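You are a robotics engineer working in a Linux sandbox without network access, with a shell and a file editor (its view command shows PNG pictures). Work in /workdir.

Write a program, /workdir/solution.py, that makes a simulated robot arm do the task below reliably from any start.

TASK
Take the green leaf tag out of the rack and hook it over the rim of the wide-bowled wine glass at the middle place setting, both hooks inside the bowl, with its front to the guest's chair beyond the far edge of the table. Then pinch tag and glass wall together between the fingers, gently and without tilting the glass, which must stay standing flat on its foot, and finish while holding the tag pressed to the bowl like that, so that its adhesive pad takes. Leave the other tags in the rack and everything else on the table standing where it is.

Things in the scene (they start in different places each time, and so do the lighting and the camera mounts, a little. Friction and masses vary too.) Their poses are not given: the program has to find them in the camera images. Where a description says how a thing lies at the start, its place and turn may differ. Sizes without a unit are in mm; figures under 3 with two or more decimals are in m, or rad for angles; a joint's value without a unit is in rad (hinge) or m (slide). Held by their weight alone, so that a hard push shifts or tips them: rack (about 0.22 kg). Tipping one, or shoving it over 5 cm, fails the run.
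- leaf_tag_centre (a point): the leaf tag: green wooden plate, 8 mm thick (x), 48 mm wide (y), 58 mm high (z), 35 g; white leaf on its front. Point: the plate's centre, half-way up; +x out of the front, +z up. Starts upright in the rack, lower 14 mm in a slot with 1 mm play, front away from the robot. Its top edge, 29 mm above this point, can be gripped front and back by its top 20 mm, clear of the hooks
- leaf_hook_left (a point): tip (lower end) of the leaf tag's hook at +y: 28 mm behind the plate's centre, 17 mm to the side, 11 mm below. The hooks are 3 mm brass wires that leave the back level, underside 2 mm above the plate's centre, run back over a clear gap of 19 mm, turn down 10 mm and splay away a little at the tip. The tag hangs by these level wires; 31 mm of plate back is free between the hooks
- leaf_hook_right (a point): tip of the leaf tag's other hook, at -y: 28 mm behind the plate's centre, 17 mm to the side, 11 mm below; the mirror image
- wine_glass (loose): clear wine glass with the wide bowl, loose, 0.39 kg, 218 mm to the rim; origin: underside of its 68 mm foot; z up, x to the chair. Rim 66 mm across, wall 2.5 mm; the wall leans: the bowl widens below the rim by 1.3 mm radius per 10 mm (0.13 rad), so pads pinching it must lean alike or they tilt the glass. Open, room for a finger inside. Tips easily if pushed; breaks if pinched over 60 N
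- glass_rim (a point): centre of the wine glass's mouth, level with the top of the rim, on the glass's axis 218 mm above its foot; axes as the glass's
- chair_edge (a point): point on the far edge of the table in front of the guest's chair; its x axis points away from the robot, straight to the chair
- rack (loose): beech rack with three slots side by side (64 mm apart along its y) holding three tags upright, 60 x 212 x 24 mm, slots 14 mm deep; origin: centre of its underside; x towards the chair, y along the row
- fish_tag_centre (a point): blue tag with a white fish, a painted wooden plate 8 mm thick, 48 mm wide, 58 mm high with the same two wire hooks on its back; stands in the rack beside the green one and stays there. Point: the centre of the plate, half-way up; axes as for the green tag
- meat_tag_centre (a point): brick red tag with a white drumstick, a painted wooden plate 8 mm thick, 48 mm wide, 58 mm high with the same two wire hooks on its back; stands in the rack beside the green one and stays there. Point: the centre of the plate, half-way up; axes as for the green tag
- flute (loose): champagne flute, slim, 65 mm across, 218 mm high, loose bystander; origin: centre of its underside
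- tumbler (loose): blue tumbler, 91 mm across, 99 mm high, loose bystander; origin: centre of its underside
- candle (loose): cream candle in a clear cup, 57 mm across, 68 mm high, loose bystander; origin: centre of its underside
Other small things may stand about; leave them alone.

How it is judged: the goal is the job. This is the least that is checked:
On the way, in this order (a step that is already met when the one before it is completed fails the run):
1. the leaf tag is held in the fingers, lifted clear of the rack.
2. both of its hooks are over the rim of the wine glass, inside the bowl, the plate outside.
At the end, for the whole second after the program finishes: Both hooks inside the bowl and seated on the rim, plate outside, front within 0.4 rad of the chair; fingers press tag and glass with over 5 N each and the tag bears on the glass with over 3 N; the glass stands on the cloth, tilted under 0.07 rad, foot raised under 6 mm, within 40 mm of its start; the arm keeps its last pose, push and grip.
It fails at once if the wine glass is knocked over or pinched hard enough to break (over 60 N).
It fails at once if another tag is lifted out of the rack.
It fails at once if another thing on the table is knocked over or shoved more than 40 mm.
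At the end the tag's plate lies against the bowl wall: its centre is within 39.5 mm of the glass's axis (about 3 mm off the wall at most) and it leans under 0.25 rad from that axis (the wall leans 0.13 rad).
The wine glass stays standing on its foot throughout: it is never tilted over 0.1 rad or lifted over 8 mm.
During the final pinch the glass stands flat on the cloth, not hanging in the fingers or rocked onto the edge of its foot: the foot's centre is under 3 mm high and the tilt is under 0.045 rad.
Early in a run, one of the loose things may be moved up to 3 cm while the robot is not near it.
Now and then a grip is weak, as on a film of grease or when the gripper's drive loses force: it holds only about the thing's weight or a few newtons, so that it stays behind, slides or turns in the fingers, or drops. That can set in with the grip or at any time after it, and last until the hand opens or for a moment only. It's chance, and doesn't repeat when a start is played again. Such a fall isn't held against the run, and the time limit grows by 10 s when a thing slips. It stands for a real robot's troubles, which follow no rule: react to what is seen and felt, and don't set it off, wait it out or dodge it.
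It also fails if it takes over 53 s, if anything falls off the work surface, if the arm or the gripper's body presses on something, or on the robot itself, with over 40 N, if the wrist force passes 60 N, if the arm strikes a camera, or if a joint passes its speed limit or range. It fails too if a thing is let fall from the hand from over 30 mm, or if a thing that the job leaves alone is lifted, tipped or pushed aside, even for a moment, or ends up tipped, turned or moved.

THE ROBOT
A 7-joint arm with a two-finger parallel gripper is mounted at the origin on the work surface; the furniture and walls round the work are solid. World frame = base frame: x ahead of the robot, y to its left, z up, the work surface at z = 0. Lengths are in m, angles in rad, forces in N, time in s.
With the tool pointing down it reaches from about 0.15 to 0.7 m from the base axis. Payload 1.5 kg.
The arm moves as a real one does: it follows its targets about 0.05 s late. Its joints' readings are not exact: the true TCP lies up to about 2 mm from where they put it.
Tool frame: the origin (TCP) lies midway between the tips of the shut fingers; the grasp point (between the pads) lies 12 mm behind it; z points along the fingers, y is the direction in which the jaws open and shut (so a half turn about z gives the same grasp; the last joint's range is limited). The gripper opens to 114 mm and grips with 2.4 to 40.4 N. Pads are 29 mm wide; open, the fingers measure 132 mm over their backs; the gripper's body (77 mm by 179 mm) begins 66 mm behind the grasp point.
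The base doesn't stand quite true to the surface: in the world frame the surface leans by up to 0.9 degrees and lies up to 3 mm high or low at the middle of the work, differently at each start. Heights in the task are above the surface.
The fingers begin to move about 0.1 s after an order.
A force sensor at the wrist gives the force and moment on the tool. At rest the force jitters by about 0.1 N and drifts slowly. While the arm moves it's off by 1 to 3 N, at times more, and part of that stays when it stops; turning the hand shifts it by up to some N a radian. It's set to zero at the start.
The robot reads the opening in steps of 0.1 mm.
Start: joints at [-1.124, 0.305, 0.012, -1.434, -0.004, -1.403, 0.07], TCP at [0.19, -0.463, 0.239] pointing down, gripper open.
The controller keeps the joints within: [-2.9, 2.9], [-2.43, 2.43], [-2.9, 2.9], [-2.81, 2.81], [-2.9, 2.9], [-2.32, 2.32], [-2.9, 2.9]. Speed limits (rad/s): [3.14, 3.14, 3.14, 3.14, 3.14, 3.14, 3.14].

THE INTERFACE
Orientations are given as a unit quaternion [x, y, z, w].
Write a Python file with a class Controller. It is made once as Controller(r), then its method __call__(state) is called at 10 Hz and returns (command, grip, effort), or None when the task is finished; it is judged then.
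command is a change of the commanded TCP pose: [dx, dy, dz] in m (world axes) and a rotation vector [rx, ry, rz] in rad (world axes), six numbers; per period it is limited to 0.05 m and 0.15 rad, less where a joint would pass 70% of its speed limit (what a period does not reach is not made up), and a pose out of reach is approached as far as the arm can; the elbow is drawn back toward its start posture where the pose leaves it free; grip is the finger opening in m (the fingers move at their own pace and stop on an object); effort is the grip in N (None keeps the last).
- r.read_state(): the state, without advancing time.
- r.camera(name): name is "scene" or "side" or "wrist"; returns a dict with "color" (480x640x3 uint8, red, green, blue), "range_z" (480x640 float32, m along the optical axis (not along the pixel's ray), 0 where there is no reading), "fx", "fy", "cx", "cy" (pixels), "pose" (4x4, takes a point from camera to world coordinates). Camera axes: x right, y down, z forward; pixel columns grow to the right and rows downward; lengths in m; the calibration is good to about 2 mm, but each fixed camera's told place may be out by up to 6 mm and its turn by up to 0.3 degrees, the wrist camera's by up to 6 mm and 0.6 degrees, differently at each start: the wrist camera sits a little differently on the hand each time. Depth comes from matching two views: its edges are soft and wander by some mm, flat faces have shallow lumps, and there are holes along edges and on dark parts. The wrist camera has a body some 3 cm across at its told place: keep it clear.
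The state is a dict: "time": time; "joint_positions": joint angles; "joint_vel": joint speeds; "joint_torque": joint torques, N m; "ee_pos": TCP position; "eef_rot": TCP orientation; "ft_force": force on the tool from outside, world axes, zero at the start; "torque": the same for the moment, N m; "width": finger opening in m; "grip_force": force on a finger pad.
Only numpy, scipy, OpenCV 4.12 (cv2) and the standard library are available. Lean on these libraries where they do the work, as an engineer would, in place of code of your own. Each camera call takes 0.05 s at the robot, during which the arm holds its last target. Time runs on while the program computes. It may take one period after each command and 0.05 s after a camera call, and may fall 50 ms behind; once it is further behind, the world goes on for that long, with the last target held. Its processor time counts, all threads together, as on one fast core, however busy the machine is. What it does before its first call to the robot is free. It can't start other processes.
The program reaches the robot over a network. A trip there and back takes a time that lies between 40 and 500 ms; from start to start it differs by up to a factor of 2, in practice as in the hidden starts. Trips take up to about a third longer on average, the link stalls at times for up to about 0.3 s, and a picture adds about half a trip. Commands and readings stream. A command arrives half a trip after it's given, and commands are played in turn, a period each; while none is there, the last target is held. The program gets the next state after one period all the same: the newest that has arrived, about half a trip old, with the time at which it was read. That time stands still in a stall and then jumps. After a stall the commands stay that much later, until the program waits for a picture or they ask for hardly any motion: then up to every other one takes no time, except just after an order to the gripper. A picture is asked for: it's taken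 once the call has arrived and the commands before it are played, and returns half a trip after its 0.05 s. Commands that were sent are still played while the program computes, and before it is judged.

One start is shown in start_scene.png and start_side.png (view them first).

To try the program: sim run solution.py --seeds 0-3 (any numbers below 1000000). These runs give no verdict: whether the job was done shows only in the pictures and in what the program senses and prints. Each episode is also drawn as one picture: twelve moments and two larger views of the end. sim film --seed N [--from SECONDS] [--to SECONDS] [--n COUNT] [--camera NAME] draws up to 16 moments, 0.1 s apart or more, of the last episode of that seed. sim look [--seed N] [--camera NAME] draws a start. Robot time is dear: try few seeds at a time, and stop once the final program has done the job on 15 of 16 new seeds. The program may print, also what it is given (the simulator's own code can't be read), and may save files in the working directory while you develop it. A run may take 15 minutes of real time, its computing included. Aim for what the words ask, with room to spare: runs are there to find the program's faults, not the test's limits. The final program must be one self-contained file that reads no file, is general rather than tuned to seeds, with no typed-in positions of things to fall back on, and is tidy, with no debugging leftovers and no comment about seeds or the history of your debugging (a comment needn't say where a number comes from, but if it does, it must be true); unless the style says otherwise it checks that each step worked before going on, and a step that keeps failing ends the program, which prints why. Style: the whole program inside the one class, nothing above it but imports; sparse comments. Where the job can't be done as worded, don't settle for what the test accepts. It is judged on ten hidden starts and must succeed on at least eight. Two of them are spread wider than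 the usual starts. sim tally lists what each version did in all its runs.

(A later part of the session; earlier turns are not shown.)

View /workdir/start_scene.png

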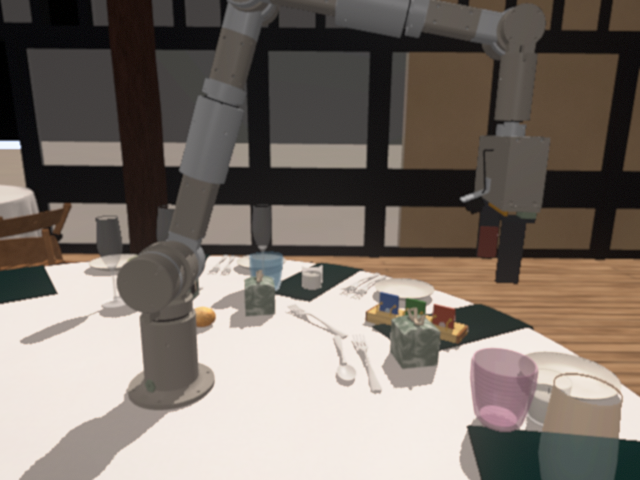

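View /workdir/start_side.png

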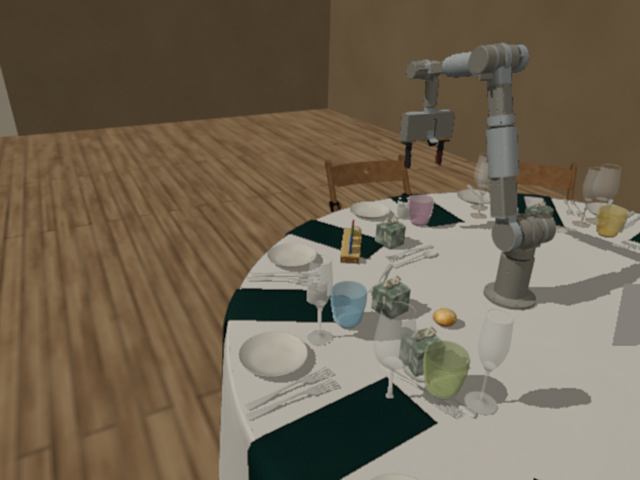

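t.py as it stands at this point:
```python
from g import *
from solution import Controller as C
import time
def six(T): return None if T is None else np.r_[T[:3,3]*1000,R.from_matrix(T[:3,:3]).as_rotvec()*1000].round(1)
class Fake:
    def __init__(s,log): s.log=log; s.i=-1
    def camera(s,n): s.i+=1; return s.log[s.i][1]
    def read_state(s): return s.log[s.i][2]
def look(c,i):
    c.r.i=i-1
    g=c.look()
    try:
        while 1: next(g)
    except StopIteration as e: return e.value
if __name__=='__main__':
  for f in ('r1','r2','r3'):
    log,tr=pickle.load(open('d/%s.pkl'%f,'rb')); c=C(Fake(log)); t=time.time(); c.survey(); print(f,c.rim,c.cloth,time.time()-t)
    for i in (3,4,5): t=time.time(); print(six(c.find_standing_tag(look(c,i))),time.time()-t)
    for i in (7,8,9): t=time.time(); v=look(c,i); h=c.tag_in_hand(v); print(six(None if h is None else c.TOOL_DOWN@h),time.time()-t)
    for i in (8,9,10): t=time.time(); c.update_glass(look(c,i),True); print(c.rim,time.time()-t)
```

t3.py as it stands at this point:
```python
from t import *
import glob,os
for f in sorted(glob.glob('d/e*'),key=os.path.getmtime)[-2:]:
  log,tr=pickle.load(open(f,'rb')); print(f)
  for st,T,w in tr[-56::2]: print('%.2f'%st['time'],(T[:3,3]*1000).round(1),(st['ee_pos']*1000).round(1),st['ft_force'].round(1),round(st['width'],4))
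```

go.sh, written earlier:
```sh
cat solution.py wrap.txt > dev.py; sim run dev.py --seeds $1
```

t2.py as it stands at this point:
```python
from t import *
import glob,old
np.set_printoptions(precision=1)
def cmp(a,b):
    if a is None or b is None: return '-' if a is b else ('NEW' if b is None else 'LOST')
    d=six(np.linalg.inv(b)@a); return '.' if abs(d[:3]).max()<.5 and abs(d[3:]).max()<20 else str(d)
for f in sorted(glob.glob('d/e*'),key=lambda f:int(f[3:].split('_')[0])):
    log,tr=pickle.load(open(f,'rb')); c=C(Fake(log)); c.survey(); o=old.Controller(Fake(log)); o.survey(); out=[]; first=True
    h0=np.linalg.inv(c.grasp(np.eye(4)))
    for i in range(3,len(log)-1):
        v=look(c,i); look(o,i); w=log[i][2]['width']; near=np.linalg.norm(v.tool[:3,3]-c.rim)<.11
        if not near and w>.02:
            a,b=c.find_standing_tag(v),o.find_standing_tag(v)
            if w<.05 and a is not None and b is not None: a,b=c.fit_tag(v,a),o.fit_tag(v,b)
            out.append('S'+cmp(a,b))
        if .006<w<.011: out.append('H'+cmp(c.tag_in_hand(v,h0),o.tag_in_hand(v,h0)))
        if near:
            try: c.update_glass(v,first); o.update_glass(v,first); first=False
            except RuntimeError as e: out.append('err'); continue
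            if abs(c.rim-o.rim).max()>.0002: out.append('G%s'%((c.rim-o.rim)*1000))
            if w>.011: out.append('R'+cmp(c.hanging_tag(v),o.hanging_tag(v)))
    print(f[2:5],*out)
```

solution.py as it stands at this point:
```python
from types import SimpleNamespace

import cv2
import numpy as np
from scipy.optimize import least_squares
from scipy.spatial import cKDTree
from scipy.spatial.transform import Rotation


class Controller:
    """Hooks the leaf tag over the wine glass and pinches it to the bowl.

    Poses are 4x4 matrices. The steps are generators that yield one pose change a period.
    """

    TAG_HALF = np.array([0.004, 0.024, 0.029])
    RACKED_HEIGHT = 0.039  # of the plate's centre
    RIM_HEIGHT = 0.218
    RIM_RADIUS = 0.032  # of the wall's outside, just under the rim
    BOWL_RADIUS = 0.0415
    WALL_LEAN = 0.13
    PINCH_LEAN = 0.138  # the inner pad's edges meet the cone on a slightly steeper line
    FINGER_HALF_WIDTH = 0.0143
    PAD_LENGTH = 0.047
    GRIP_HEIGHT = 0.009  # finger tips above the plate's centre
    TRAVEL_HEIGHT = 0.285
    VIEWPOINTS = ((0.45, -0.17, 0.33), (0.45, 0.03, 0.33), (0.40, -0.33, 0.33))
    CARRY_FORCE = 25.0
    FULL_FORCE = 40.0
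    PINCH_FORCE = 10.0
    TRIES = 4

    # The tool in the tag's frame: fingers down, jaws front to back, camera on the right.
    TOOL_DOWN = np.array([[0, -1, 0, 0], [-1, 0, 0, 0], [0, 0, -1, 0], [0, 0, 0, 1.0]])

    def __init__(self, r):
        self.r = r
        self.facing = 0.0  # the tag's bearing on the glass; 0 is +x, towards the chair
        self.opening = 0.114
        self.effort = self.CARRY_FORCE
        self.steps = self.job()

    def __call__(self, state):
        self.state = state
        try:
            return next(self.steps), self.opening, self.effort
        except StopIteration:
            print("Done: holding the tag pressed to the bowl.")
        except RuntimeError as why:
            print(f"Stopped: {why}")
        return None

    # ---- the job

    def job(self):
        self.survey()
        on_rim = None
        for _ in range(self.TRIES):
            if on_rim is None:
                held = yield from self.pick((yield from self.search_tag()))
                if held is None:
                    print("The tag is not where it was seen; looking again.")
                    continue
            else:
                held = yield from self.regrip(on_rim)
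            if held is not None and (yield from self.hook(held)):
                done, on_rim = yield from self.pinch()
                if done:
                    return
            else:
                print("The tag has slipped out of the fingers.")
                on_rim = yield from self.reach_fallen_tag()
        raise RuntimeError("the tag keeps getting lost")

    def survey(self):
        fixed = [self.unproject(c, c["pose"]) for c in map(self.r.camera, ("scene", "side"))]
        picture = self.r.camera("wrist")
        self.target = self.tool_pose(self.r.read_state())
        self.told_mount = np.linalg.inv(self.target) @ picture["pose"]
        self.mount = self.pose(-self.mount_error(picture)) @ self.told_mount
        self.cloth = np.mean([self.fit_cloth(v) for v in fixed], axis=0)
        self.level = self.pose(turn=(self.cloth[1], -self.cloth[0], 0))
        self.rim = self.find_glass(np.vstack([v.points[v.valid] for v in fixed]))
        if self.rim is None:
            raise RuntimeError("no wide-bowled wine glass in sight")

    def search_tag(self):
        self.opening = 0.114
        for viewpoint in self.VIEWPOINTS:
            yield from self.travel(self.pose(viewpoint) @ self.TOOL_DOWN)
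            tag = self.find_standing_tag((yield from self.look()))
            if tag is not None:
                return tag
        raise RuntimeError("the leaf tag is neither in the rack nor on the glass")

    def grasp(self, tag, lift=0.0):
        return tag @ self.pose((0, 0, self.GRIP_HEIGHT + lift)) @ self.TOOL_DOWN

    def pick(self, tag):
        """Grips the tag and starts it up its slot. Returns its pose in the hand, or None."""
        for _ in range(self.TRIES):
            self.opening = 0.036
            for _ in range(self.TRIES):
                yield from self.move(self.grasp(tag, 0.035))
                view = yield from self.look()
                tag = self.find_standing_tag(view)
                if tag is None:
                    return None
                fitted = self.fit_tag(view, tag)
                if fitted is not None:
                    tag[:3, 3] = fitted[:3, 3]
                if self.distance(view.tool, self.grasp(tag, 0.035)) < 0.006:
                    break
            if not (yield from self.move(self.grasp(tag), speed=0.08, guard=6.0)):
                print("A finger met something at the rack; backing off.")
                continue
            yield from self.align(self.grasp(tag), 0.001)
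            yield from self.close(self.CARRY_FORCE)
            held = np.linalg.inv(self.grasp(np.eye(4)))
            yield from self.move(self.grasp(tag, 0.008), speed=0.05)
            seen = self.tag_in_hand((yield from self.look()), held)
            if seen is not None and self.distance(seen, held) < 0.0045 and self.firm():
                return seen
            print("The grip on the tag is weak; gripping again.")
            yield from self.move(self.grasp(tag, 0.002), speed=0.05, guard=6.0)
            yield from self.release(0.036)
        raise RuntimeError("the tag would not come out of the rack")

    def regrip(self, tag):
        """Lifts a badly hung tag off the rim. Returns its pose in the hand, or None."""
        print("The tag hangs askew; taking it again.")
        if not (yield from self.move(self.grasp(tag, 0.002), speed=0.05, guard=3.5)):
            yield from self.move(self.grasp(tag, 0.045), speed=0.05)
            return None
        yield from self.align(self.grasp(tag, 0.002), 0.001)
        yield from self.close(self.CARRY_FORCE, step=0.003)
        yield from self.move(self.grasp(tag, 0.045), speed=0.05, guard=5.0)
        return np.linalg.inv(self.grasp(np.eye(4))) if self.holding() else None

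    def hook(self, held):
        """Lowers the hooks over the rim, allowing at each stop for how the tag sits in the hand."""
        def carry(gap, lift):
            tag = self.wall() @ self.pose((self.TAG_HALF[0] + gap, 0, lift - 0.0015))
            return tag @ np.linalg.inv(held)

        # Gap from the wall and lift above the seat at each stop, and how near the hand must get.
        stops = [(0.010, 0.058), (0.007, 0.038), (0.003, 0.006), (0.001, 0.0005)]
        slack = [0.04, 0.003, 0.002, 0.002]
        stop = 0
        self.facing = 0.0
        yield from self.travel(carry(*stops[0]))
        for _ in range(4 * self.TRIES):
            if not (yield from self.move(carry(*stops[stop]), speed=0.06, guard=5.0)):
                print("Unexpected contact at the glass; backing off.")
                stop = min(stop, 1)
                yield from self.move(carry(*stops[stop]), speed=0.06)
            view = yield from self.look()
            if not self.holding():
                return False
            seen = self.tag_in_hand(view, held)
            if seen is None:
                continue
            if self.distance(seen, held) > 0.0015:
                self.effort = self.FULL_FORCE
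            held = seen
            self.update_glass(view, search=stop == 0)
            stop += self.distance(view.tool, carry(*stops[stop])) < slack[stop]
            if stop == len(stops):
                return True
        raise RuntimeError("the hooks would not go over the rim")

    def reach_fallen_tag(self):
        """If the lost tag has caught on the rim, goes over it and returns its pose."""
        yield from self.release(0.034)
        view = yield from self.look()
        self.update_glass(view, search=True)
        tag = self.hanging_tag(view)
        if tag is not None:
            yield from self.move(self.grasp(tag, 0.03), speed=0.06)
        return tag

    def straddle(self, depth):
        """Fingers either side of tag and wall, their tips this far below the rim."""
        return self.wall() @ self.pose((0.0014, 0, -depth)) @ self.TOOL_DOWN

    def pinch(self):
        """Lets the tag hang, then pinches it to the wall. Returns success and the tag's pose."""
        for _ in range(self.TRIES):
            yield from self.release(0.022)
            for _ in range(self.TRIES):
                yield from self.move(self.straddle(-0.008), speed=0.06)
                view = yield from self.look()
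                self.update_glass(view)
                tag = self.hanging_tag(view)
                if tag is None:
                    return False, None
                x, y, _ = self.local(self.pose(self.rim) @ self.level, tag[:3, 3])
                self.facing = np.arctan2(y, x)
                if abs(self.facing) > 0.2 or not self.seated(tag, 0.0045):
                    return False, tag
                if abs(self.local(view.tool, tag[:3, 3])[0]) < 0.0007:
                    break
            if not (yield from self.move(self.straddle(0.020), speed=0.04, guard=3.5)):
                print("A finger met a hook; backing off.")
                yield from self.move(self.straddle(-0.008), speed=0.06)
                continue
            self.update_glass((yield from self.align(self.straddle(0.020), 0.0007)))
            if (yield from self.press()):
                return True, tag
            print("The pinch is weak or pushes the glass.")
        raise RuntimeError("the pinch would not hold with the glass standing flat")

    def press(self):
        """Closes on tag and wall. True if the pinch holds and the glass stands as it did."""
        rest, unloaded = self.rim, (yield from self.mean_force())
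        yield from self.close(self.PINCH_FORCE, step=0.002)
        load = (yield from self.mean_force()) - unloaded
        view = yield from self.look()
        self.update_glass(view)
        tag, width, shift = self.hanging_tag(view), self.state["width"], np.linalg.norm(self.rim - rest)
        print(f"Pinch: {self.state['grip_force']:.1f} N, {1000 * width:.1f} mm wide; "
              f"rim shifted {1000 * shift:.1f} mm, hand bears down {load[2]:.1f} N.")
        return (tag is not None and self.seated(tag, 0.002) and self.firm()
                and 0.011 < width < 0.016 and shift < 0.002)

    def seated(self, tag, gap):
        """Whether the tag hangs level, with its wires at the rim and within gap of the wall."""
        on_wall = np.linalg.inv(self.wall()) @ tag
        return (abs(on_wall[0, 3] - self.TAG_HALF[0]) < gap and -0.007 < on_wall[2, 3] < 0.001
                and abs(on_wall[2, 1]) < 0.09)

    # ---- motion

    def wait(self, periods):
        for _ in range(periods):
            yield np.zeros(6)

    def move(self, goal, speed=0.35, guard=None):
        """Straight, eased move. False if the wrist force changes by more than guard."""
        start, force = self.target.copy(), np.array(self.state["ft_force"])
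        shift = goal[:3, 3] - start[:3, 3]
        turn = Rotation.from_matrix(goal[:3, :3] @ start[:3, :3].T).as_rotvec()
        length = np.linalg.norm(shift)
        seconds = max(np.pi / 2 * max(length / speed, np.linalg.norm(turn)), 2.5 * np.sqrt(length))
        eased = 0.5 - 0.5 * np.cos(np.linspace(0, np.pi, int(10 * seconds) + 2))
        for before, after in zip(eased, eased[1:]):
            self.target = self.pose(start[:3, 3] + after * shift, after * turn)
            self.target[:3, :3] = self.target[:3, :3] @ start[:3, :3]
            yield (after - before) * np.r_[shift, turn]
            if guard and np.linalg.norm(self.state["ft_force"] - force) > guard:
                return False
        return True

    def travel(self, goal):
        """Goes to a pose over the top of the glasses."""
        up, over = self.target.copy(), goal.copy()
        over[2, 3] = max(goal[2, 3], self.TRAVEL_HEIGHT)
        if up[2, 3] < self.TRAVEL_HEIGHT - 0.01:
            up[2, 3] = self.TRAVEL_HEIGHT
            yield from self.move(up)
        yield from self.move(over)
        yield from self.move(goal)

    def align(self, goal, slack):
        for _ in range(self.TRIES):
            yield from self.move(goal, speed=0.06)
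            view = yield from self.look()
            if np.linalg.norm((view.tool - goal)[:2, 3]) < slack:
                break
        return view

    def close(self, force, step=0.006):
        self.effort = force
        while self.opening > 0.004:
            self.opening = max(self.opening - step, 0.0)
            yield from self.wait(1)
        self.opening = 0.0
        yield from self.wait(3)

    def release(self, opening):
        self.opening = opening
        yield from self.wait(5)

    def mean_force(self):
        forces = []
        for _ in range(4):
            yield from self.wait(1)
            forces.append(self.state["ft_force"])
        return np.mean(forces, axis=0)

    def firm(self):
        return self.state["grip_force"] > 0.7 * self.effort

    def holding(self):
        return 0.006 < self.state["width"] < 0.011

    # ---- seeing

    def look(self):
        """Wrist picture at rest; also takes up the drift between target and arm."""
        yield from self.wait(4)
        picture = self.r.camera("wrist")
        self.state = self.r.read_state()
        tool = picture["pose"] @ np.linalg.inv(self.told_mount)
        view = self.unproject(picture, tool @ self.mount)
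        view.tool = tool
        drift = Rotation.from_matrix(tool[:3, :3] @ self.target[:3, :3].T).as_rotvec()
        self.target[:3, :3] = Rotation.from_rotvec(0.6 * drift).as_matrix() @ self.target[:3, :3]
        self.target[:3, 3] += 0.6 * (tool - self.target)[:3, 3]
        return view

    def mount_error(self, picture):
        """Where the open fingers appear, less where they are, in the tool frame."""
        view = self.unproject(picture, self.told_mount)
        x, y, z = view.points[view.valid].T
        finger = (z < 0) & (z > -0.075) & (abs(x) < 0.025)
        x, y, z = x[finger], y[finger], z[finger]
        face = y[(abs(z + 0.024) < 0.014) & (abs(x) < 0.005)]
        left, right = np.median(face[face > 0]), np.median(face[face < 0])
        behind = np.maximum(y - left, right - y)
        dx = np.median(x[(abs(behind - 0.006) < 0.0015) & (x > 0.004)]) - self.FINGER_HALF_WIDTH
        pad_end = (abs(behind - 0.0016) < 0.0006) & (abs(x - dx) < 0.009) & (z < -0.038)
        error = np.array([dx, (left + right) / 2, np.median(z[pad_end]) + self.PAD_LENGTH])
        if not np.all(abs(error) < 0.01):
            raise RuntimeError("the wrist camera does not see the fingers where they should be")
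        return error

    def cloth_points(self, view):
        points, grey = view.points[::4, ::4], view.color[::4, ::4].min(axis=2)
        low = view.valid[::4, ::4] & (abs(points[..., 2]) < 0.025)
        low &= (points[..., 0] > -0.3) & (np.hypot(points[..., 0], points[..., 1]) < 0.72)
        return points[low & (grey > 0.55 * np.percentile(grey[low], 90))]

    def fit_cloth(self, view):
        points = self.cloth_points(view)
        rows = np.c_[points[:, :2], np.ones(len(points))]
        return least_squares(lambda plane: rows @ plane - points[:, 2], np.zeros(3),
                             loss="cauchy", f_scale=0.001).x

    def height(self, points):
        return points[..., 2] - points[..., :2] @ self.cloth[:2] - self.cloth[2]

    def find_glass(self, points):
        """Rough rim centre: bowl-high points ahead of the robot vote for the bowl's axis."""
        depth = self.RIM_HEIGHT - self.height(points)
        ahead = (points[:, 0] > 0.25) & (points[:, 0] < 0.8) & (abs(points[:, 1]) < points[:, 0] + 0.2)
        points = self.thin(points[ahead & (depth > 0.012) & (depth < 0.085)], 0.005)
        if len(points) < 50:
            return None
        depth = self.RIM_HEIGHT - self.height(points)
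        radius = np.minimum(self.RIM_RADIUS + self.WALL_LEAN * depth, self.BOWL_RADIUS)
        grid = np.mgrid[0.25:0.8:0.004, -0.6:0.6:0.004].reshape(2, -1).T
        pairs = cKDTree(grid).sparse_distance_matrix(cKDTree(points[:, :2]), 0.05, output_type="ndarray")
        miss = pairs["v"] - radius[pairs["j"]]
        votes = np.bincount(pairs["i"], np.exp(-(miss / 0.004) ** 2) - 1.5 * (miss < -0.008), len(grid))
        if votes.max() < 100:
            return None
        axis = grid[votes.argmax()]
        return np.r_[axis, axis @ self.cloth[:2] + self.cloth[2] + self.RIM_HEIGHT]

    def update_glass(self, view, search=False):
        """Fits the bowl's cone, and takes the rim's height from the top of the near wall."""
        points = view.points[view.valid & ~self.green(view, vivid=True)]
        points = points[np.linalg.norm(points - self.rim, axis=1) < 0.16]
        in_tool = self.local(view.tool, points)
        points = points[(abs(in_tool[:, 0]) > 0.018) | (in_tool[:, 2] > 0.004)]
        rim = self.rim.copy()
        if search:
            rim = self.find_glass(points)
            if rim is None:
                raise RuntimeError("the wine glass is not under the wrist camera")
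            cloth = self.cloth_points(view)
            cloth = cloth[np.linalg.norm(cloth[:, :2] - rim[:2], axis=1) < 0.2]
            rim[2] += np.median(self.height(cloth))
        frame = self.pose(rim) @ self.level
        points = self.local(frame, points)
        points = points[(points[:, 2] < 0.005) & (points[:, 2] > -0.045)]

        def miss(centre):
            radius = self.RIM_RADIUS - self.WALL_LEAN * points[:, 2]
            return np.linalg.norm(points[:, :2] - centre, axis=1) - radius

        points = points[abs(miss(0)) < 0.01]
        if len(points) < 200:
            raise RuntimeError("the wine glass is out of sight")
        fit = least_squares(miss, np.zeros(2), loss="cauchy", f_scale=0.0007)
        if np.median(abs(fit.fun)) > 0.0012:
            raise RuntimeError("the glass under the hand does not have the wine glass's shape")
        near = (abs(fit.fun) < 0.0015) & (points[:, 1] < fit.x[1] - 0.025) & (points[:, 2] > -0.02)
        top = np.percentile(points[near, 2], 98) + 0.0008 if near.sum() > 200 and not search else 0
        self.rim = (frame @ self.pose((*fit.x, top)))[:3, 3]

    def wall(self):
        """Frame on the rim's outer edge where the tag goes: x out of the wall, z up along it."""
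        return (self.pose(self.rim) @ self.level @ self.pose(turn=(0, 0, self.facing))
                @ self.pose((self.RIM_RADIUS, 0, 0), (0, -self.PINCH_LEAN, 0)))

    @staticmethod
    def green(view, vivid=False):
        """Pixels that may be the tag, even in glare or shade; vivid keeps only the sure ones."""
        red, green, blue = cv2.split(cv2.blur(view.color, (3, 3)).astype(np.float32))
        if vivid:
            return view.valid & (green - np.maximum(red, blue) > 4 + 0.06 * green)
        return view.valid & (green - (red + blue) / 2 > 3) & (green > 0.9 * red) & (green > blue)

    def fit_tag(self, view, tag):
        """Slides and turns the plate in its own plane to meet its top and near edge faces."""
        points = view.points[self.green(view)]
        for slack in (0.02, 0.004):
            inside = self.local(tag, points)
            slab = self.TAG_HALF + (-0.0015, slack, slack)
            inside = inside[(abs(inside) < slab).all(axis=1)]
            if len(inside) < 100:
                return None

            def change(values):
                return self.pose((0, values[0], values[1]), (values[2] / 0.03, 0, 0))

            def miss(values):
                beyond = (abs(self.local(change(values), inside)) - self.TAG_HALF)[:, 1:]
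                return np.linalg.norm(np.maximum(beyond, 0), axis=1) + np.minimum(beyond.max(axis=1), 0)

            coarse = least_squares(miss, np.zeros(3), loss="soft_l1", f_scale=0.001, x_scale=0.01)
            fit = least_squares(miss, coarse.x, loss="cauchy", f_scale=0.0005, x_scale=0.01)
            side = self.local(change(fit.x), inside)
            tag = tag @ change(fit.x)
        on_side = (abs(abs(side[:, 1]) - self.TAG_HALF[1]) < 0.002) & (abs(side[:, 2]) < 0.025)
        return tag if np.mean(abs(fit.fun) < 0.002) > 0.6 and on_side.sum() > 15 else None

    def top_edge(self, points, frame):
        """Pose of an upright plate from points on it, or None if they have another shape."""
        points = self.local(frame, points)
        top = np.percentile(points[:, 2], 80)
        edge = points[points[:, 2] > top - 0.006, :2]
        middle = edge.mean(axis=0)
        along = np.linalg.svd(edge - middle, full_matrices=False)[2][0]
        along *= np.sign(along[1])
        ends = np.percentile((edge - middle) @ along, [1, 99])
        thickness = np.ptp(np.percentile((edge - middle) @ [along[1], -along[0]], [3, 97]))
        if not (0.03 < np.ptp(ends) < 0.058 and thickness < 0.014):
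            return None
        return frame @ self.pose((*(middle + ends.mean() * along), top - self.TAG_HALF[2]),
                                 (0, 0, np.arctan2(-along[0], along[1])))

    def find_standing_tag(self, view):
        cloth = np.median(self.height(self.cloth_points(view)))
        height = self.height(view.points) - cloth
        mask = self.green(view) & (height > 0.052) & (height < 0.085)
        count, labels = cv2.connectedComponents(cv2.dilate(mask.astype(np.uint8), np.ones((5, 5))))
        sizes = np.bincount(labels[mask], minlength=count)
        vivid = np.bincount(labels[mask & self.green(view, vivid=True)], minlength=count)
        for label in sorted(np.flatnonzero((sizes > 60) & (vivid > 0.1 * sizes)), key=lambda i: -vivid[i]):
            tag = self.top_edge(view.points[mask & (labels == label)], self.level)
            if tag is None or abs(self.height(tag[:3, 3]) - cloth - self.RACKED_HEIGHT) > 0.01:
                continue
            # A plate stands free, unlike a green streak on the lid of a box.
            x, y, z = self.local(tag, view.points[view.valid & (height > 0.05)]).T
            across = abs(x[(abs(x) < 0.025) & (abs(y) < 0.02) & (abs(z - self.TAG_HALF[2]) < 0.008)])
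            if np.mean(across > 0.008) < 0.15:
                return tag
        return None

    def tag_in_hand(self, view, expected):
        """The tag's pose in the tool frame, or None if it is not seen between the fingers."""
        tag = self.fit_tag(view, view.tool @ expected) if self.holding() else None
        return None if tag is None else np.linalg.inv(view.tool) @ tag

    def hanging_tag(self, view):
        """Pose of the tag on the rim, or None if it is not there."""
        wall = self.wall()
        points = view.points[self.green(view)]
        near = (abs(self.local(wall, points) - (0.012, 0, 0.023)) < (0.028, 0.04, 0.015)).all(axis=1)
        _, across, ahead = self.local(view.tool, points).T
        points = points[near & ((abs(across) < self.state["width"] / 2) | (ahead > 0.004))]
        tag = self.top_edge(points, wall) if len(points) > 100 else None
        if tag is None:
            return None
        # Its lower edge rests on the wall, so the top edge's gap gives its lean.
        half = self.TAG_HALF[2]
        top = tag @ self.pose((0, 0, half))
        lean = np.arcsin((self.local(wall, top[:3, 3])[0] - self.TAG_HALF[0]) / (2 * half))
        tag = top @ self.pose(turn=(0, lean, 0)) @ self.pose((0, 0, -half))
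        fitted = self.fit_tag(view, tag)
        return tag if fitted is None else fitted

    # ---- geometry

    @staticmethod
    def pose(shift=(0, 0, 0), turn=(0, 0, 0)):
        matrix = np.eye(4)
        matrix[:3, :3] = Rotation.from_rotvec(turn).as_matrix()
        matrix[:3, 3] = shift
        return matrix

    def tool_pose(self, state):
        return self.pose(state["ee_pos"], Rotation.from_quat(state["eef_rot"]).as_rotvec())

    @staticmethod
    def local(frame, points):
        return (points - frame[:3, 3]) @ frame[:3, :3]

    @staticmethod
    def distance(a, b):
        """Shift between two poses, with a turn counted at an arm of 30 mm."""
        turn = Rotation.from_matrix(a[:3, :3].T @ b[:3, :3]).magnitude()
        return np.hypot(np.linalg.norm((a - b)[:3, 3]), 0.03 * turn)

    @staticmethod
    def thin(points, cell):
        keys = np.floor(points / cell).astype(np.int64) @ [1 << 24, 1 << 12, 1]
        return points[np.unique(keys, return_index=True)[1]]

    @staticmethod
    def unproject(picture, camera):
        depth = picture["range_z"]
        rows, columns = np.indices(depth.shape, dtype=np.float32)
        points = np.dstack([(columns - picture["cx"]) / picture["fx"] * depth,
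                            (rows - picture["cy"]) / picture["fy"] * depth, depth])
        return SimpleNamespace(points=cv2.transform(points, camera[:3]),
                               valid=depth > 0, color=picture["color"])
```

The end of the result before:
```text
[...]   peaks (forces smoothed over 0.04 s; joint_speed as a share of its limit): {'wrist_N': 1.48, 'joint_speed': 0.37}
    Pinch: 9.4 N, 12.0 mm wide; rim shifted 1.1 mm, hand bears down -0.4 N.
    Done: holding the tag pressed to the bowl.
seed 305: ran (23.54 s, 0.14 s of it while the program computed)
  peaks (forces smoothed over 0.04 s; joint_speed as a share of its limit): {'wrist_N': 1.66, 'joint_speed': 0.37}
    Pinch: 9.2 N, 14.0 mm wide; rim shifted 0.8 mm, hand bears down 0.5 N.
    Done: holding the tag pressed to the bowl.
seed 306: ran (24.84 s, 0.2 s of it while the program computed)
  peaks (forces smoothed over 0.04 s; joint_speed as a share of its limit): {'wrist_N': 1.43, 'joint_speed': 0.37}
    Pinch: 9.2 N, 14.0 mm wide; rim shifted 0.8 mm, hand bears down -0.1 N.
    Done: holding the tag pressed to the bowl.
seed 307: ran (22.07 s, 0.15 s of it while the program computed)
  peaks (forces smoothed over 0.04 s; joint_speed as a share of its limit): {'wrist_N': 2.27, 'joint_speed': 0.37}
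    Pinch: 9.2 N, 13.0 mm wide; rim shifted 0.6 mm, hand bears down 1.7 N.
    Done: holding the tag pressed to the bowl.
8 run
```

```bash
cd /workdir; cat > stop.txt <<'E'

Dev = Controller
class Controller(Dev):
    TRIES=1
E
cat solution.py wrap.txt stop.txt > dev.py; sim run dev.py --seeds 301 | cut -c1-140; cat > t3.py <<'E'
from t import *
import glob,os
f=max(glob.glob('d/e*'),key=os.path.getmtime)
log,tr=pickle.load(open(f,'rb')); c=self=C(Fake(log)); c.survey(); ims=[]
for i in (3,4):
    view=v=look(c,i); cloth = np.median(self.height(self.cloth_points(view))); height = self.height(view.points) - cloth
    m=c.green(v)&(height>.052)&(height<.085); im=v.color[...,::-1].copy(); k=im.copy(); k[m]=(255,0,255);k[m&c.green(v,True)]=(255,0,0); k[~v.valid]=(0,255,255); ims.append(hs([im,k]))
    count, labels = cv2.connectedComponents(cv2.dilate(m.astype(np.uint8), np.ones((5, 5)))); sizes = np.bincount(labels[m], minlength=count)
    for l in np.flatnonzero(sizes>60):
        mm=m&(labels==l); t=c.top_edge(v.points[mm],c.level); print(i,sizes[l],c.green(v,True)[mm].mean(),six(t),cloth,None if t is None else c.height(t[:3,3])-cloth)
print(v.color[240:330:10,345:366:4].reshape(9,-1))
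cv2.imwrite('a.png',vs(ims))
E
python3 t3.py
```

View /workdir/a.png

```text
seed 301: ran (6.92 s, 0.07 s of it while the program computed)
  peaks (forces smoothed over 0.04 s; joint_speed as a share of its limit): {'wrist_N': 1.3, 'joint_speed': 0.37}
  printed:
    3.6 #3 stand [ 445.1 -227.4   35.5    0.3   11.8  141.4]
    5.4 #4 stand None
    The tag is not where it was seen; looking again.
    Stopped: the tag keeps getting lost
    5.4 #4 end 0.036005999999999996 0.0 [-0.04  0.22  0.34] [-0.45  0.43  0.07 -1.7  -0.04 -1.02  1.06]
    dips []
    d/e40_3027.pkl
seed 301 drawn, picture: /workdir/pics/film_65_301.png
1 run
3 3244 0.0 None -0.004986182819559572 None
3 254 0.7677165354330708 [ 445.1 -227.4   35.5    0.3   11.8  141.4] -0.004986182819559572 0.038905108874808705
3 369 0.0 None -0.004986182819559572 None
4 8461 0.0 None -0.004449350274816787 None
4 1111 0.0279027902790279 [ 445.5 -227.    35.6    0.3   11.8  135.8] -0.004449350274816787 0.038449298125913585
[[118 108  86 118 107  83 113 101  77 140 113  81 133 108  78 127 102  70]
 [114 108  81 116 111  83 110 104  78 164 133 104 148 119  94 157 123  96]
 [107 101  78 106 108  77 102  97  74 164 134 107 141 115  93 156 125  99]
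 [107 107  80 102 105  78  92  89  63 161 130 102 148 122  95 159 128 101]
 [111 107  82 110 111  83 102  98  77 161 128 101 154 127  99 154 125  95]
 [122 117  93 118 127  94 129 114  92 220 173 135 216 169 130 216 169 132]
 [141 155 115 131 137 105 151 133 105 227 188 146 226 188 147 227 187 146]
 [142 153 119 134 136 108 173 147 120 227 189 150 223 182 144 225 185 143]
 [160 164 138 176 172 153 225 213 200 221 207 195 222 211 196 222 209 197]]
```

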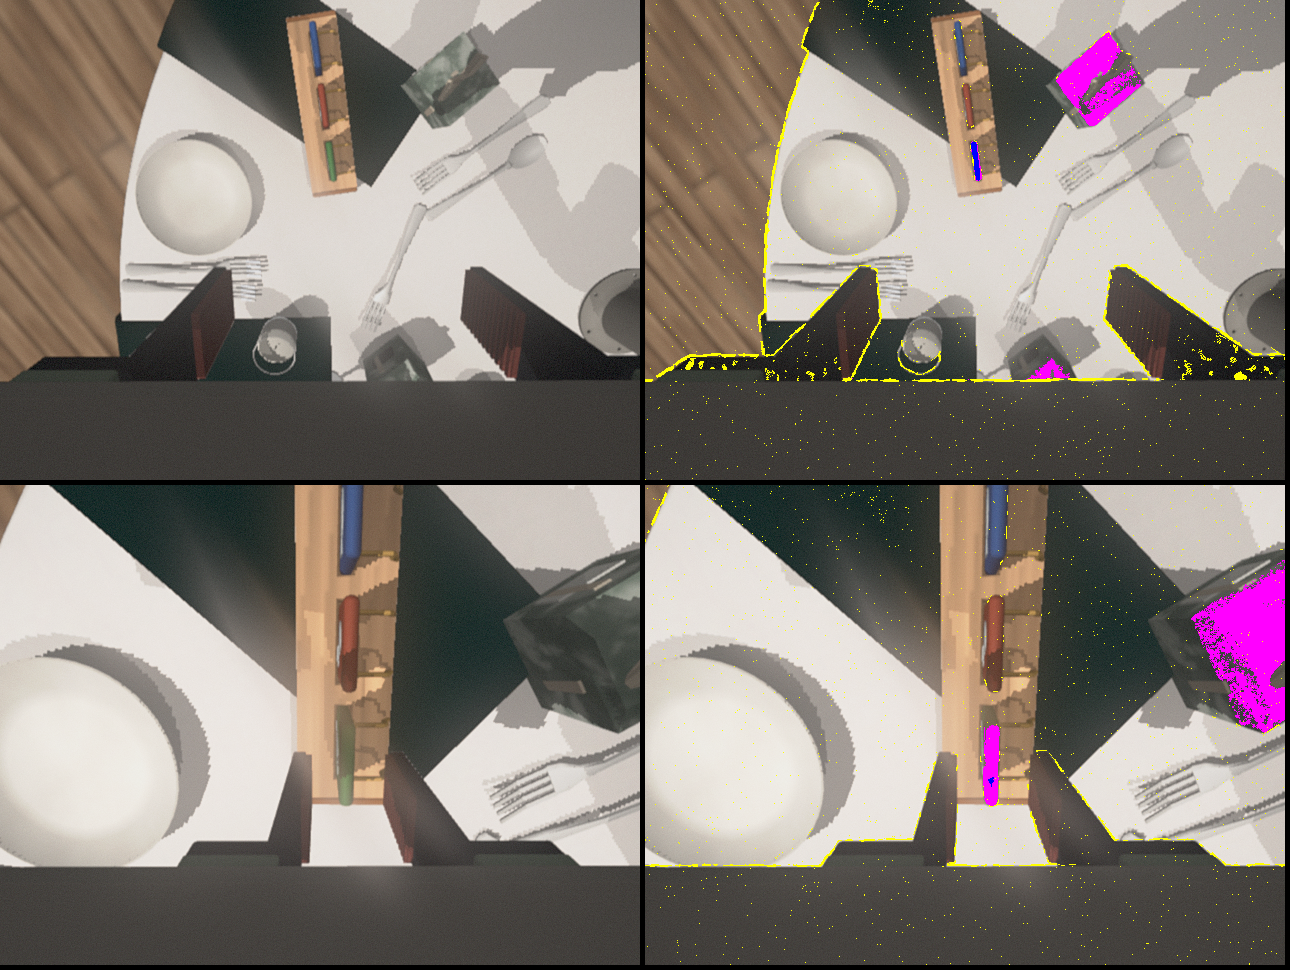

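```bash
cd /workdir; cp solution.py old.py; python3 - <<'E'
s=open('solution.py').read()
def rep(a,b):
    global s
    assert a in s,a
    s=s.replace(a,b)
rep("(green - (red + blue) / 2 > 3) & (green > 0.9 * red) & (green > blue)","(green - (red + blue) / 2 > 2)")
rep('''    def find_standing_tag(self, view):
''','''    def find_standing_tag(self, view, known=None):
        """The leaf tag in the rack: a vividly green plate, or a greenish one near a known pose."""
''')
rep('''        for label in sorted(np.flatnonzero((sizes > 60) & (vivid > 0.1 * sizes)), key=lambda i: -vivid[i]):
            tag = self.top_edge(view.points[mask & (labels == label)], self.level)
''','''        for label in sorted(np.flatnonzero(sizes > 60), key=lambda i: (-vivid[i], -sizes[i])):
            points = view.points[mask & (labels == label)]
            if known is None and vivid[label] < 0.1 * sizes[label]:
                continue
            if known is not None and np.linalg.norm((points.mean(axis=0) - known[:3, 3])[:2]) > 0.045:
                continue
            tag = self.top_edge(points, self.level)
''')
rep("tag = self.find_standing_tag(view)","tag = self.find_standing_tag(view, tag)")
open('solution.py','w').write(s)
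w=open('wrap.txt').read().replace("def find_standing_tag(s,v):","def find_standing_tag(s,v,*a):").replace("find_standing_tag(v)","find_standing_tag(v,*a)"); open('wrap.txt','w').write(w)
t=open('t2.py').read().replace("a,b=c.find_standing_tag(v),o.find_standing_tag(v)","a,b=c.find_standing_tag(v,K if w<.05 else None),o.find_standing_tag(v); K=a if a is not None else K").replace("first=True","first=True; K=None"); open('t2.py','w').write(t)
E
python3 t2.py
```

```text
e4_ S. S. S- H. H. H. H. H. H. R. R. R. R. R.
e5_ S. S. S- H. H. H. H. H. R. R. R. R. R.
e6_ S. S. S- H. H. H. H. H. R. R. R. R. R. R.
e7_ S. S. S- H. H. H. H. H. R. R. R. R.
e8_ S. S. S- H. H. H. H. H. R. R. R. R.
e9_ S. S. S- H. H. H. H. H. R. R. R. R.
e10 S. S. S- H. H. H. H. H. H. H. H. R. R. R.
e11 S. S. S- H. H. H. H. H. R. R. R. R.
e12 S. S. S- H. H. H. H. H. H. H. R. R. R. R. R.
e13 S. S. S- H. H. H. H. H. H. R. R. R. R.
e14 S. S. S- H. H. H. H. H. R. R. R. R. R.
e15 S. S. S- S- H. H. H. H. H. H. R. R. R. R.
e16 S. S. S- H. H. H. H. H. H. R. R. R.
e17 S. S. S- H. H. H. H. H. H. R. R. R. R. R. R.
e18 S. S. S- S- H. H. H. H. H. H. R. R. R.
e19 S. S. S- S- H. H. H. H. H. H. R. R. R.
e20 S. S. S- S- H. H. H. H. H. H. R. R. R. R. R. R.
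e21 S. S. S- S- H. S. S- H. H. H. H. H. H. R. R. R. R.
e22 S. S. S- S- S- H. S. S- H. H. H. H. H. H. R. R. R. R.
e23 S. S. S- H. H. S-
e24 S. S. S- S- H. H. S-
e25 S. S. S- S- H. H. S-
e26 S. S. S- S- H. H. S-
e27 S. S. S- H. H. S.
e28 S. S. S- S- H. H. S-
e29 S. S. S- S- H. S. S- H. H. R. S- S- S-
e30 S. S. S- S- H. H. R. R. R. R. R. R.
e31 S. S. S- S- H. S. S- H. H. R. S- S- S- S- S- S- S-
e32 S. S. S- S- S- H. H. H. H. H. R. R. H. H. H. H. H. R. R. R. R. R.
e33 S. S. S- H. H. R. R. R. R. err
e34 S. S. S- S- H. H. R. R. R. R. H. H. H. H. H. R. R. R.
e35 S. S. S- H. H. R. R. H. H. H. H. H. R. R. R.
e36 S. S. S- S- H. H. R. R. H. H. H. H. H. R. R. R.
e37 S. S. S. S. S. S. S. S.
e38 S. S. S- S- H. H. H. H. H. R. R. R. R. R. R.
e39 S. S. S- S- H. S. S- H. H. H. H. H. R. R. R. R. R. R.
e40 S. SNEW
```

```bash
cd /workdir; cat > t4.py <<'E'
from t import *
import glob,copy,collections
np.set_printoptions(precision=1)
yy,xx=np.mgrid[:480,:640]; A=(.6*np.exp(-((xx-355)**2+(yy-280)**2)/2/70**2))[...,None]
def smudge(v):
    w=copy.copy(v); w.color=np.clip((1-A)*v.color+A*cv2.GaussianBlur(v.color,(0,0),25)+np.random.randn(480,640,3)*1.5,0,255).astype(np.uint8); return w
def cmp(a,b):
    if a is None or b is None: return '-' if a is b else ('NEW' if b is None else 'LOST')
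    d=six(np.linalg.inv(b)@a); return '.' if abs(d[:3]).max()<.7 and abs(d[3:]).max()<35 else str(d)
for f in sorted(glob.glob('d/e*'),key=lambda f:int(f[3:].split('_')[0]))[:20]:
    log,tr=pickle.load(open(f,'rb')); c=C(Fake(log)); c.survey(); out=[]; first=True; K=None
    h0=np.linalg.inv(c.grasp(np.eye(4)))
    for i in range(3,len(log)-1):
        v=look(c,i); s=smudge(v); w=log[i][2]['width']; near=np.linalg.norm(v.tool[:3,3]-c.rim)<.11
        if i==3: K=c.find_standing_tag(v); out.append('F'+cmp(c.find_standing_tag(s),K))
        if i==4:
            a,b=c.find_standing_tag(s,K),c.find_standing_tag(v,K)
            out.append('S'+cmp(a,b))
        if .006<w<.011: out.append('H'+cmp(c.tag_in_hand(s,h0),c.tag_in_hand(v,h0)))
        if near:
            r0=c.rim; c.update_glass(s,first); r1=c.rim; c.rim=r0; c.update_glass(v,first); first=False
            if abs(c.rim-r1).max()>.0004: out.append('G%s'%((r1-c.rim)*1000))
            if w>.011: out.append('R'+cmp(c.hanging_tag(s),c.hanging_tag(v)))
    print(f[2:5],*out)
E
python3 t4.py
```

```text
e4_ F. S. H. H. H. H. H. H. R. R. R. R. R.
e5_ F. S. H. H. H. H. H. R. R. R. R. R.
e6_ F. S. H. H. H. H. H. R. R. R. R. R. R.
e7_ F. S. H. H. H. H. H. R. R. R. R.
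e8_ F. S. H. H. H. H. H. R. R. R. R.
e9_ F. S. H. H. H. H. H. R. R. R. R.
e10 F. S. H. H. H. H. H. H. H. H. R. R. R.
e11 F. S. H. H. H. H. H. R. R. R. R.
e12 F. S. H. H. H. H. H. H. H. R. R. R. R. R.
e13 F. S. H. H. H. H. H. H. R. R. R. R.
e14 FLOST S. H. H. H. H. H. R. R. R. R. R.
e15 F. S. H. H. H. H. H. H. R. R. R. R.
e16 F. S. H. H. H. H. H. H. R. R. R.
e17 F. S. H. H. H. H. H. H. R. R. R. R. R. R.
e18 FLOST S. H. H. H. H. H. H. R. R. R.
e19 F. S. H. H. H. H. H. H. R. R. R.
e20 F. S. H. H. H. H. H. H. R. R. R. R. R. R.
e21 F. S. H. H. H. H. H. H. H. R. R. R. R.
e22 F. S. H. H. H. H. H. H. H. R. R. R. R.
e23 F. S. H. H.
```

```bash
cd /workdir; sim run solution.py --seeds 400-407 | grep -v "printed:"
```

```text
seed 400: ran (24.06 s, 0.46 s of it while the program computed)
  peaks (forces smoothed over 0.04 s; joint_speed as a share of its limit): {'wrist_N': 1.33, 'joint_speed': 0.37}
    Pinch: 9.2 N, 14.0 mm wide; rim shifted 0.4 mm, hand bears down 0.4 N.
    Done: holding the tag pressed to the bowl.
seed 401: ran (24.16 s, 0.26 s of it while the program computed)
  peaks (forces smoothed over 0.04 s; joint_speed as a share of its limit): {'wrist_N': 1.88, 'joint_speed': 0.37}
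    Pinch: 8.9 N, 13.9 mm wide; rim shifted 0.8 mm, hand bears down -0.7 N.
    Done: holding the tag pressed to the bowl.
seed 402: ran (29.5 s, 0.29 s of it while the program computed)
  peaks (forces smoothed over 0.04 s; joint_speed as a share of its limit): {'wrist_N': 1.62, 'joint_speed': 0.37}
    The grip on the tag is weak; gripping again.
    Pinch: 9.2 N, 14.0 mm wide; rim shifted 0.9 mm, hand bears down 0.6 N.
    Done: holding the tag pressed to the bowl.
seed 403: ran (25.32 s, 0.26 s of it while the program computed)
  peaks (forces smoothed over 0.04 s; joint_speed as a share of its limit): {'wrist_N': 1.72, 'joint_speed': 0.37}
    Pinch: 9.0 N, 14.0 mm wide; rim shifted 0.2 mm, hand bears down 0.7 N.
    Done: holding the tag pressed to the bowl.
seed 404: ran (25.14 s, 0.12 s of it while the program computed)
  peaks (forces smoothed over 0.04 s; joint_speed as a share of its limit): {'wrist_N': 1.56, 'joint_speed': 0.37}
    Pinch: 9.4 N, 12.6 mm wide; rim shifted 0.9 mm, hand bears down 0.3 N.
    Done: holding the tag pressed to the bowl.
seed 405: ran (23.56 s, 0.08 s of it while the program computed)
  peaks (forces smoothed over 0.04 s; joint_speed as a share of its limit): {'wrist_N': 1.81, 'joint_speed': 0.38}
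    Pinch: 9.6 N, 12.3 mm wide; rim shifted 1.6 mm, hand bears down 1.6 N.
    Done: holding the tag pressed to the bowl.
seed 406: ran (27.79 s, 0.12 s of it while the program computed)
  peaks (forces smoothed over 0.04 s; joint_speed as a share of its limit): {'wrist_N': 1.51, 'joint_speed': 0.37}
    The grip on the tag is weak; gripping again.
    Pinch: 9.1 N, 13.9 mm wide; rim shifted 0.9 mm, hand bears down -0.4 N.
    Done: holding the tag pressed to the bowl.
seed 407: ran (23.55 s, 0.19 s of it while the program computed)
  peaks (forces smoothed over 0.04 s; joint_speed as a share of its limit): {'wrist_N': 1.45, 'joint_speed': 0.37}
    Pinch: 9.0 N, 13.9 mm wide; rim shifted 0.6 mm, hand bears down -0.9 N.
    Done: holding the tag pressed to the bowl.
seed 400 drawn, picture: /workdir/pics/film_73_400.png
seed 401 drawn, picture: /workdir/pics/film_73_401.png
seed 402 drawn, picture: /workdir/pics/film_73_402.png
seed 403 drawn, picture: /workdir/pics/film_73_403.png
seed 404 drawn, picture: /workdir/pics/film_73_404.png
seed 405 drawn, picture: /workdir/pics/film_73_405.png
seed 406 drawn, picture: /workdir/pics/film_73_406.png
seed 407 drawn, picture: /workdir/pics/film_73_407.png
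8 run
```

```bash
cd /workdir; sim run solution.py --seeds 408-415 | grep -v "printed:\|drawn"; python3 - <<'E'
import cv2,glob,numpy as np
ims=[]
for s in range(400,416):
    im=cv2.imread(glob.glob('pics/film_*_%d.png'%s)[0]); w=im[675+150:675+370,250:470]; d=cv2.resize(im[675+90:675+390,600+190:600+450],(260,220+80))[40:260]
    t=np.hstack([w,d]).copy(); cv2.putText(t,str(s),(4,16),0,.6,(0,0,255),2); ims.append(t)
cv2.imwrite('a.png',np.vstack([np.hstack(ims[i:i+4]) for i in range(0,16,4)]))
E
```

View /workdir/a.png

```text
seed 408: ran (27.99 s, 0.17 s of it while the program computed)
  peaks (forces smoothed over 0.04 s; joint_speed as a share of its limit): {'wrist_N': 1.99, 'joint_speed': 0.37}
    The grip on the tag is weak; gripping again.
    Pinch: 9.1 N, 13.6 mm wide; rim shifted 0.4 mm, hand bears down -1.1 N.
    Done: holding the tag pressed to the bowl.
seed 409: ran (25.13 s, 0.21 s of it while the program computed)
  peaks (forces smoothed over 0.04 s; joint_speed as a share of its limit): {'wrist_N': 1.27, 'joint_speed': 0.37}
    Pinch: 9.3 N, 12.3 mm wide; rim shifted 0.9 mm, hand bears down 0.4 N.
    Done: holding the tag pressed to the bowl.
seed 410: ran (24.17 s, 0.22 s of it while the program computed)
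  peaks (forces smoothed over 0.04 s; joint_speed as a share of its limit): {'wrist_N': 1.43, 'joint_speed': 0.37}
    Pinch: 8.9 N, 14.0 mm wide; rim shifted 0.2 mm, hand bears down 0.3 N.
    Done: holding the tag pressed to the bowl.
seed 411: ran (23.52 s, 0.19 s of it while the program computed)
  peaks (forces smoothed over 0.04 s; joint_speed as a share of its limit): {'wrist_N': 1.49, 'joint_speed': 0.37}
    Pinch: 9.1 N, 13.9 mm wide; rim shifted 1.5 mm, hand bears down 0.1 N.
    Done: holding the tag pressed to the bowl.
seed 412: ran (22.3 s, 0.23 s of it while the program computed)
  peaks (forces smoothed over 0.04 s; joint_speed as a share of its limit): {'wrist_N': 1.68, 'joint_speed': 0.37}
    Pinch: 9.2 N, 13.7 mm wide; rim shifted 0.9 mm, hand bears down -0.5 N.
    Done: holding the tag pressed to the bowl.
seed 413: ran (24.37 s, 0.28 s of it while the program computed)
  peaks (forces smoothed over 0.04 s; joint_speed as a share of its limit): {'wrist_N': 1.5, 'joint_speed': 0.38}
    Pinch: 9.1 N, 14.0 mm wide; rim shifted 1.8 mm, hand bears down -0.7 N.
    Done: holding the tag pressed to the bowl.
seed 414: ran (24.6 s, 0.26 s of it while the program computed)
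  peaks (forces smoothed over 0.04 s; joint_speed as a share of its limit): {'wrist_N': 1.35, 'joint_speed': 0.37}
    Pinch: 9.2 N, 14.0 mm wide; rim shifted 1.2 mm, hand bears down 0.3 N.
    Done: holding the tag pressed to the bowl.
seed 415: ran (22.94 s, 0.21 s of it while the program computed)
  peaks (forces smoothed over 0.04 s; joint_speed as a share of its limit): {'wrist_N': 2.4, 'joint_speed': 0.38}
    Pinch: 9.3 N, 13.1 mm wide; rim shifted 0.9 mm, hand bears down 2.3 N.
    Done: holding the tag pressed to the bowl.
8 run
```

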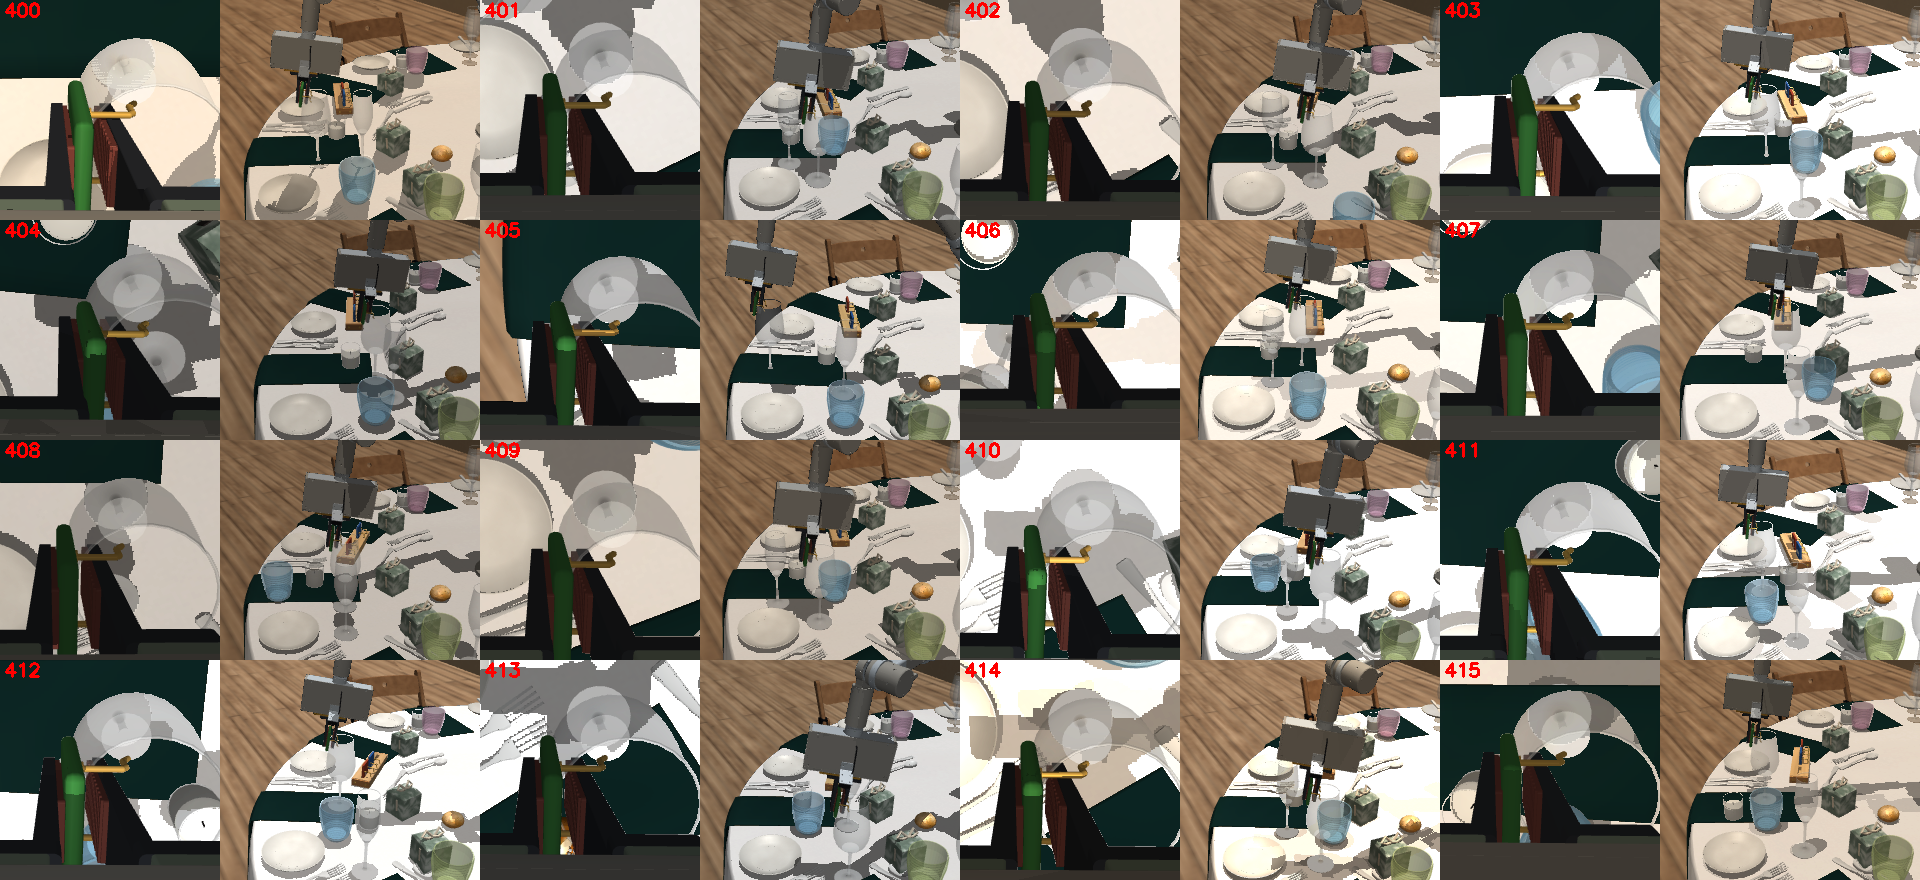

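```bash
cd /workdir; sim tally; rm -rf d __pycache__ old.py dev.py t.py t2.py t3.py t4.py g.py v.py survey*.py *.txt go.sh kin.pkl a.png b.png; ls; wc -l solution.py; grep -n "seed\|open(" solution.py
```

```text
versions 1-4: 15 runs
version 5, dev.py: 8 runs, on seeds 9,15-21; peak wrist force 5 N, highest fall 0 mm, largest shift of a thing to be left alone 2 mm
version 6, dev.py: 6 runs, on seeds 22-27; peak wrist force 6 N, highest fall 197 mm, largest shift of a thing to be left alone 37 mm
version 7, dev.py: 4 runs, on seeds 28-31; peak wrist force 21 N, highest fall 37 mm, largest shift of a thing to be left alone 2 mm
version 8, dev.py: 2 runs, on seeds 28,31; peak wrist force 14 N, highest fall 31 mm, largest shift of a thing to be left alone 58 mm
version 9, dev.py: 2 runs, on seeds 28,31; peak wrist force 6 N, highest fall 31 mm, largest shift of a thing to be left alone 2 mm
version 10, solution.py: 8 runs, on seeds 100-107; peak wrist force 5 N, highest fall 1 mm, largest shift of a thing to be left alone 3 mm
version 11, dev.py: 1 runs, on seeds 106; peak wrist force 2 N, highest fall 0 mm, largest shift of a thing to be left alone 0 mm
version 12, solution.py: 8 runs, on seeds 106,200-206; peak wrist force 7 N, highest fall 0 mm, largest shift of a thing to be left alone 4 mm
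version 13, dev.py: 2 runs, on seeds 200,203; peak wrist force 7 N, highest fall 0 mm, largest shift of a thing to be left alone 2 mm
version 14, solution.py: 8 runs, on seeds 300-307; peak wrist force 2 N, highest fall 0 mm, largest shift of a thing to be left alone 1 mm
version 15, dev.py: 1 runs, on seeds 301; peak wrist force 1 N, highest fall 0 mm, largest shift of a thing to be left alone 0 mm
version 16, solution.py as it stands: 16 runs, on seeds 400-415; peak wrist force 2 N, highest fall 1 mm, largest shift of a thing to be left alone 2 mm
pics
solution.py
start_scene.png
start_side.png
526 solution.py
```

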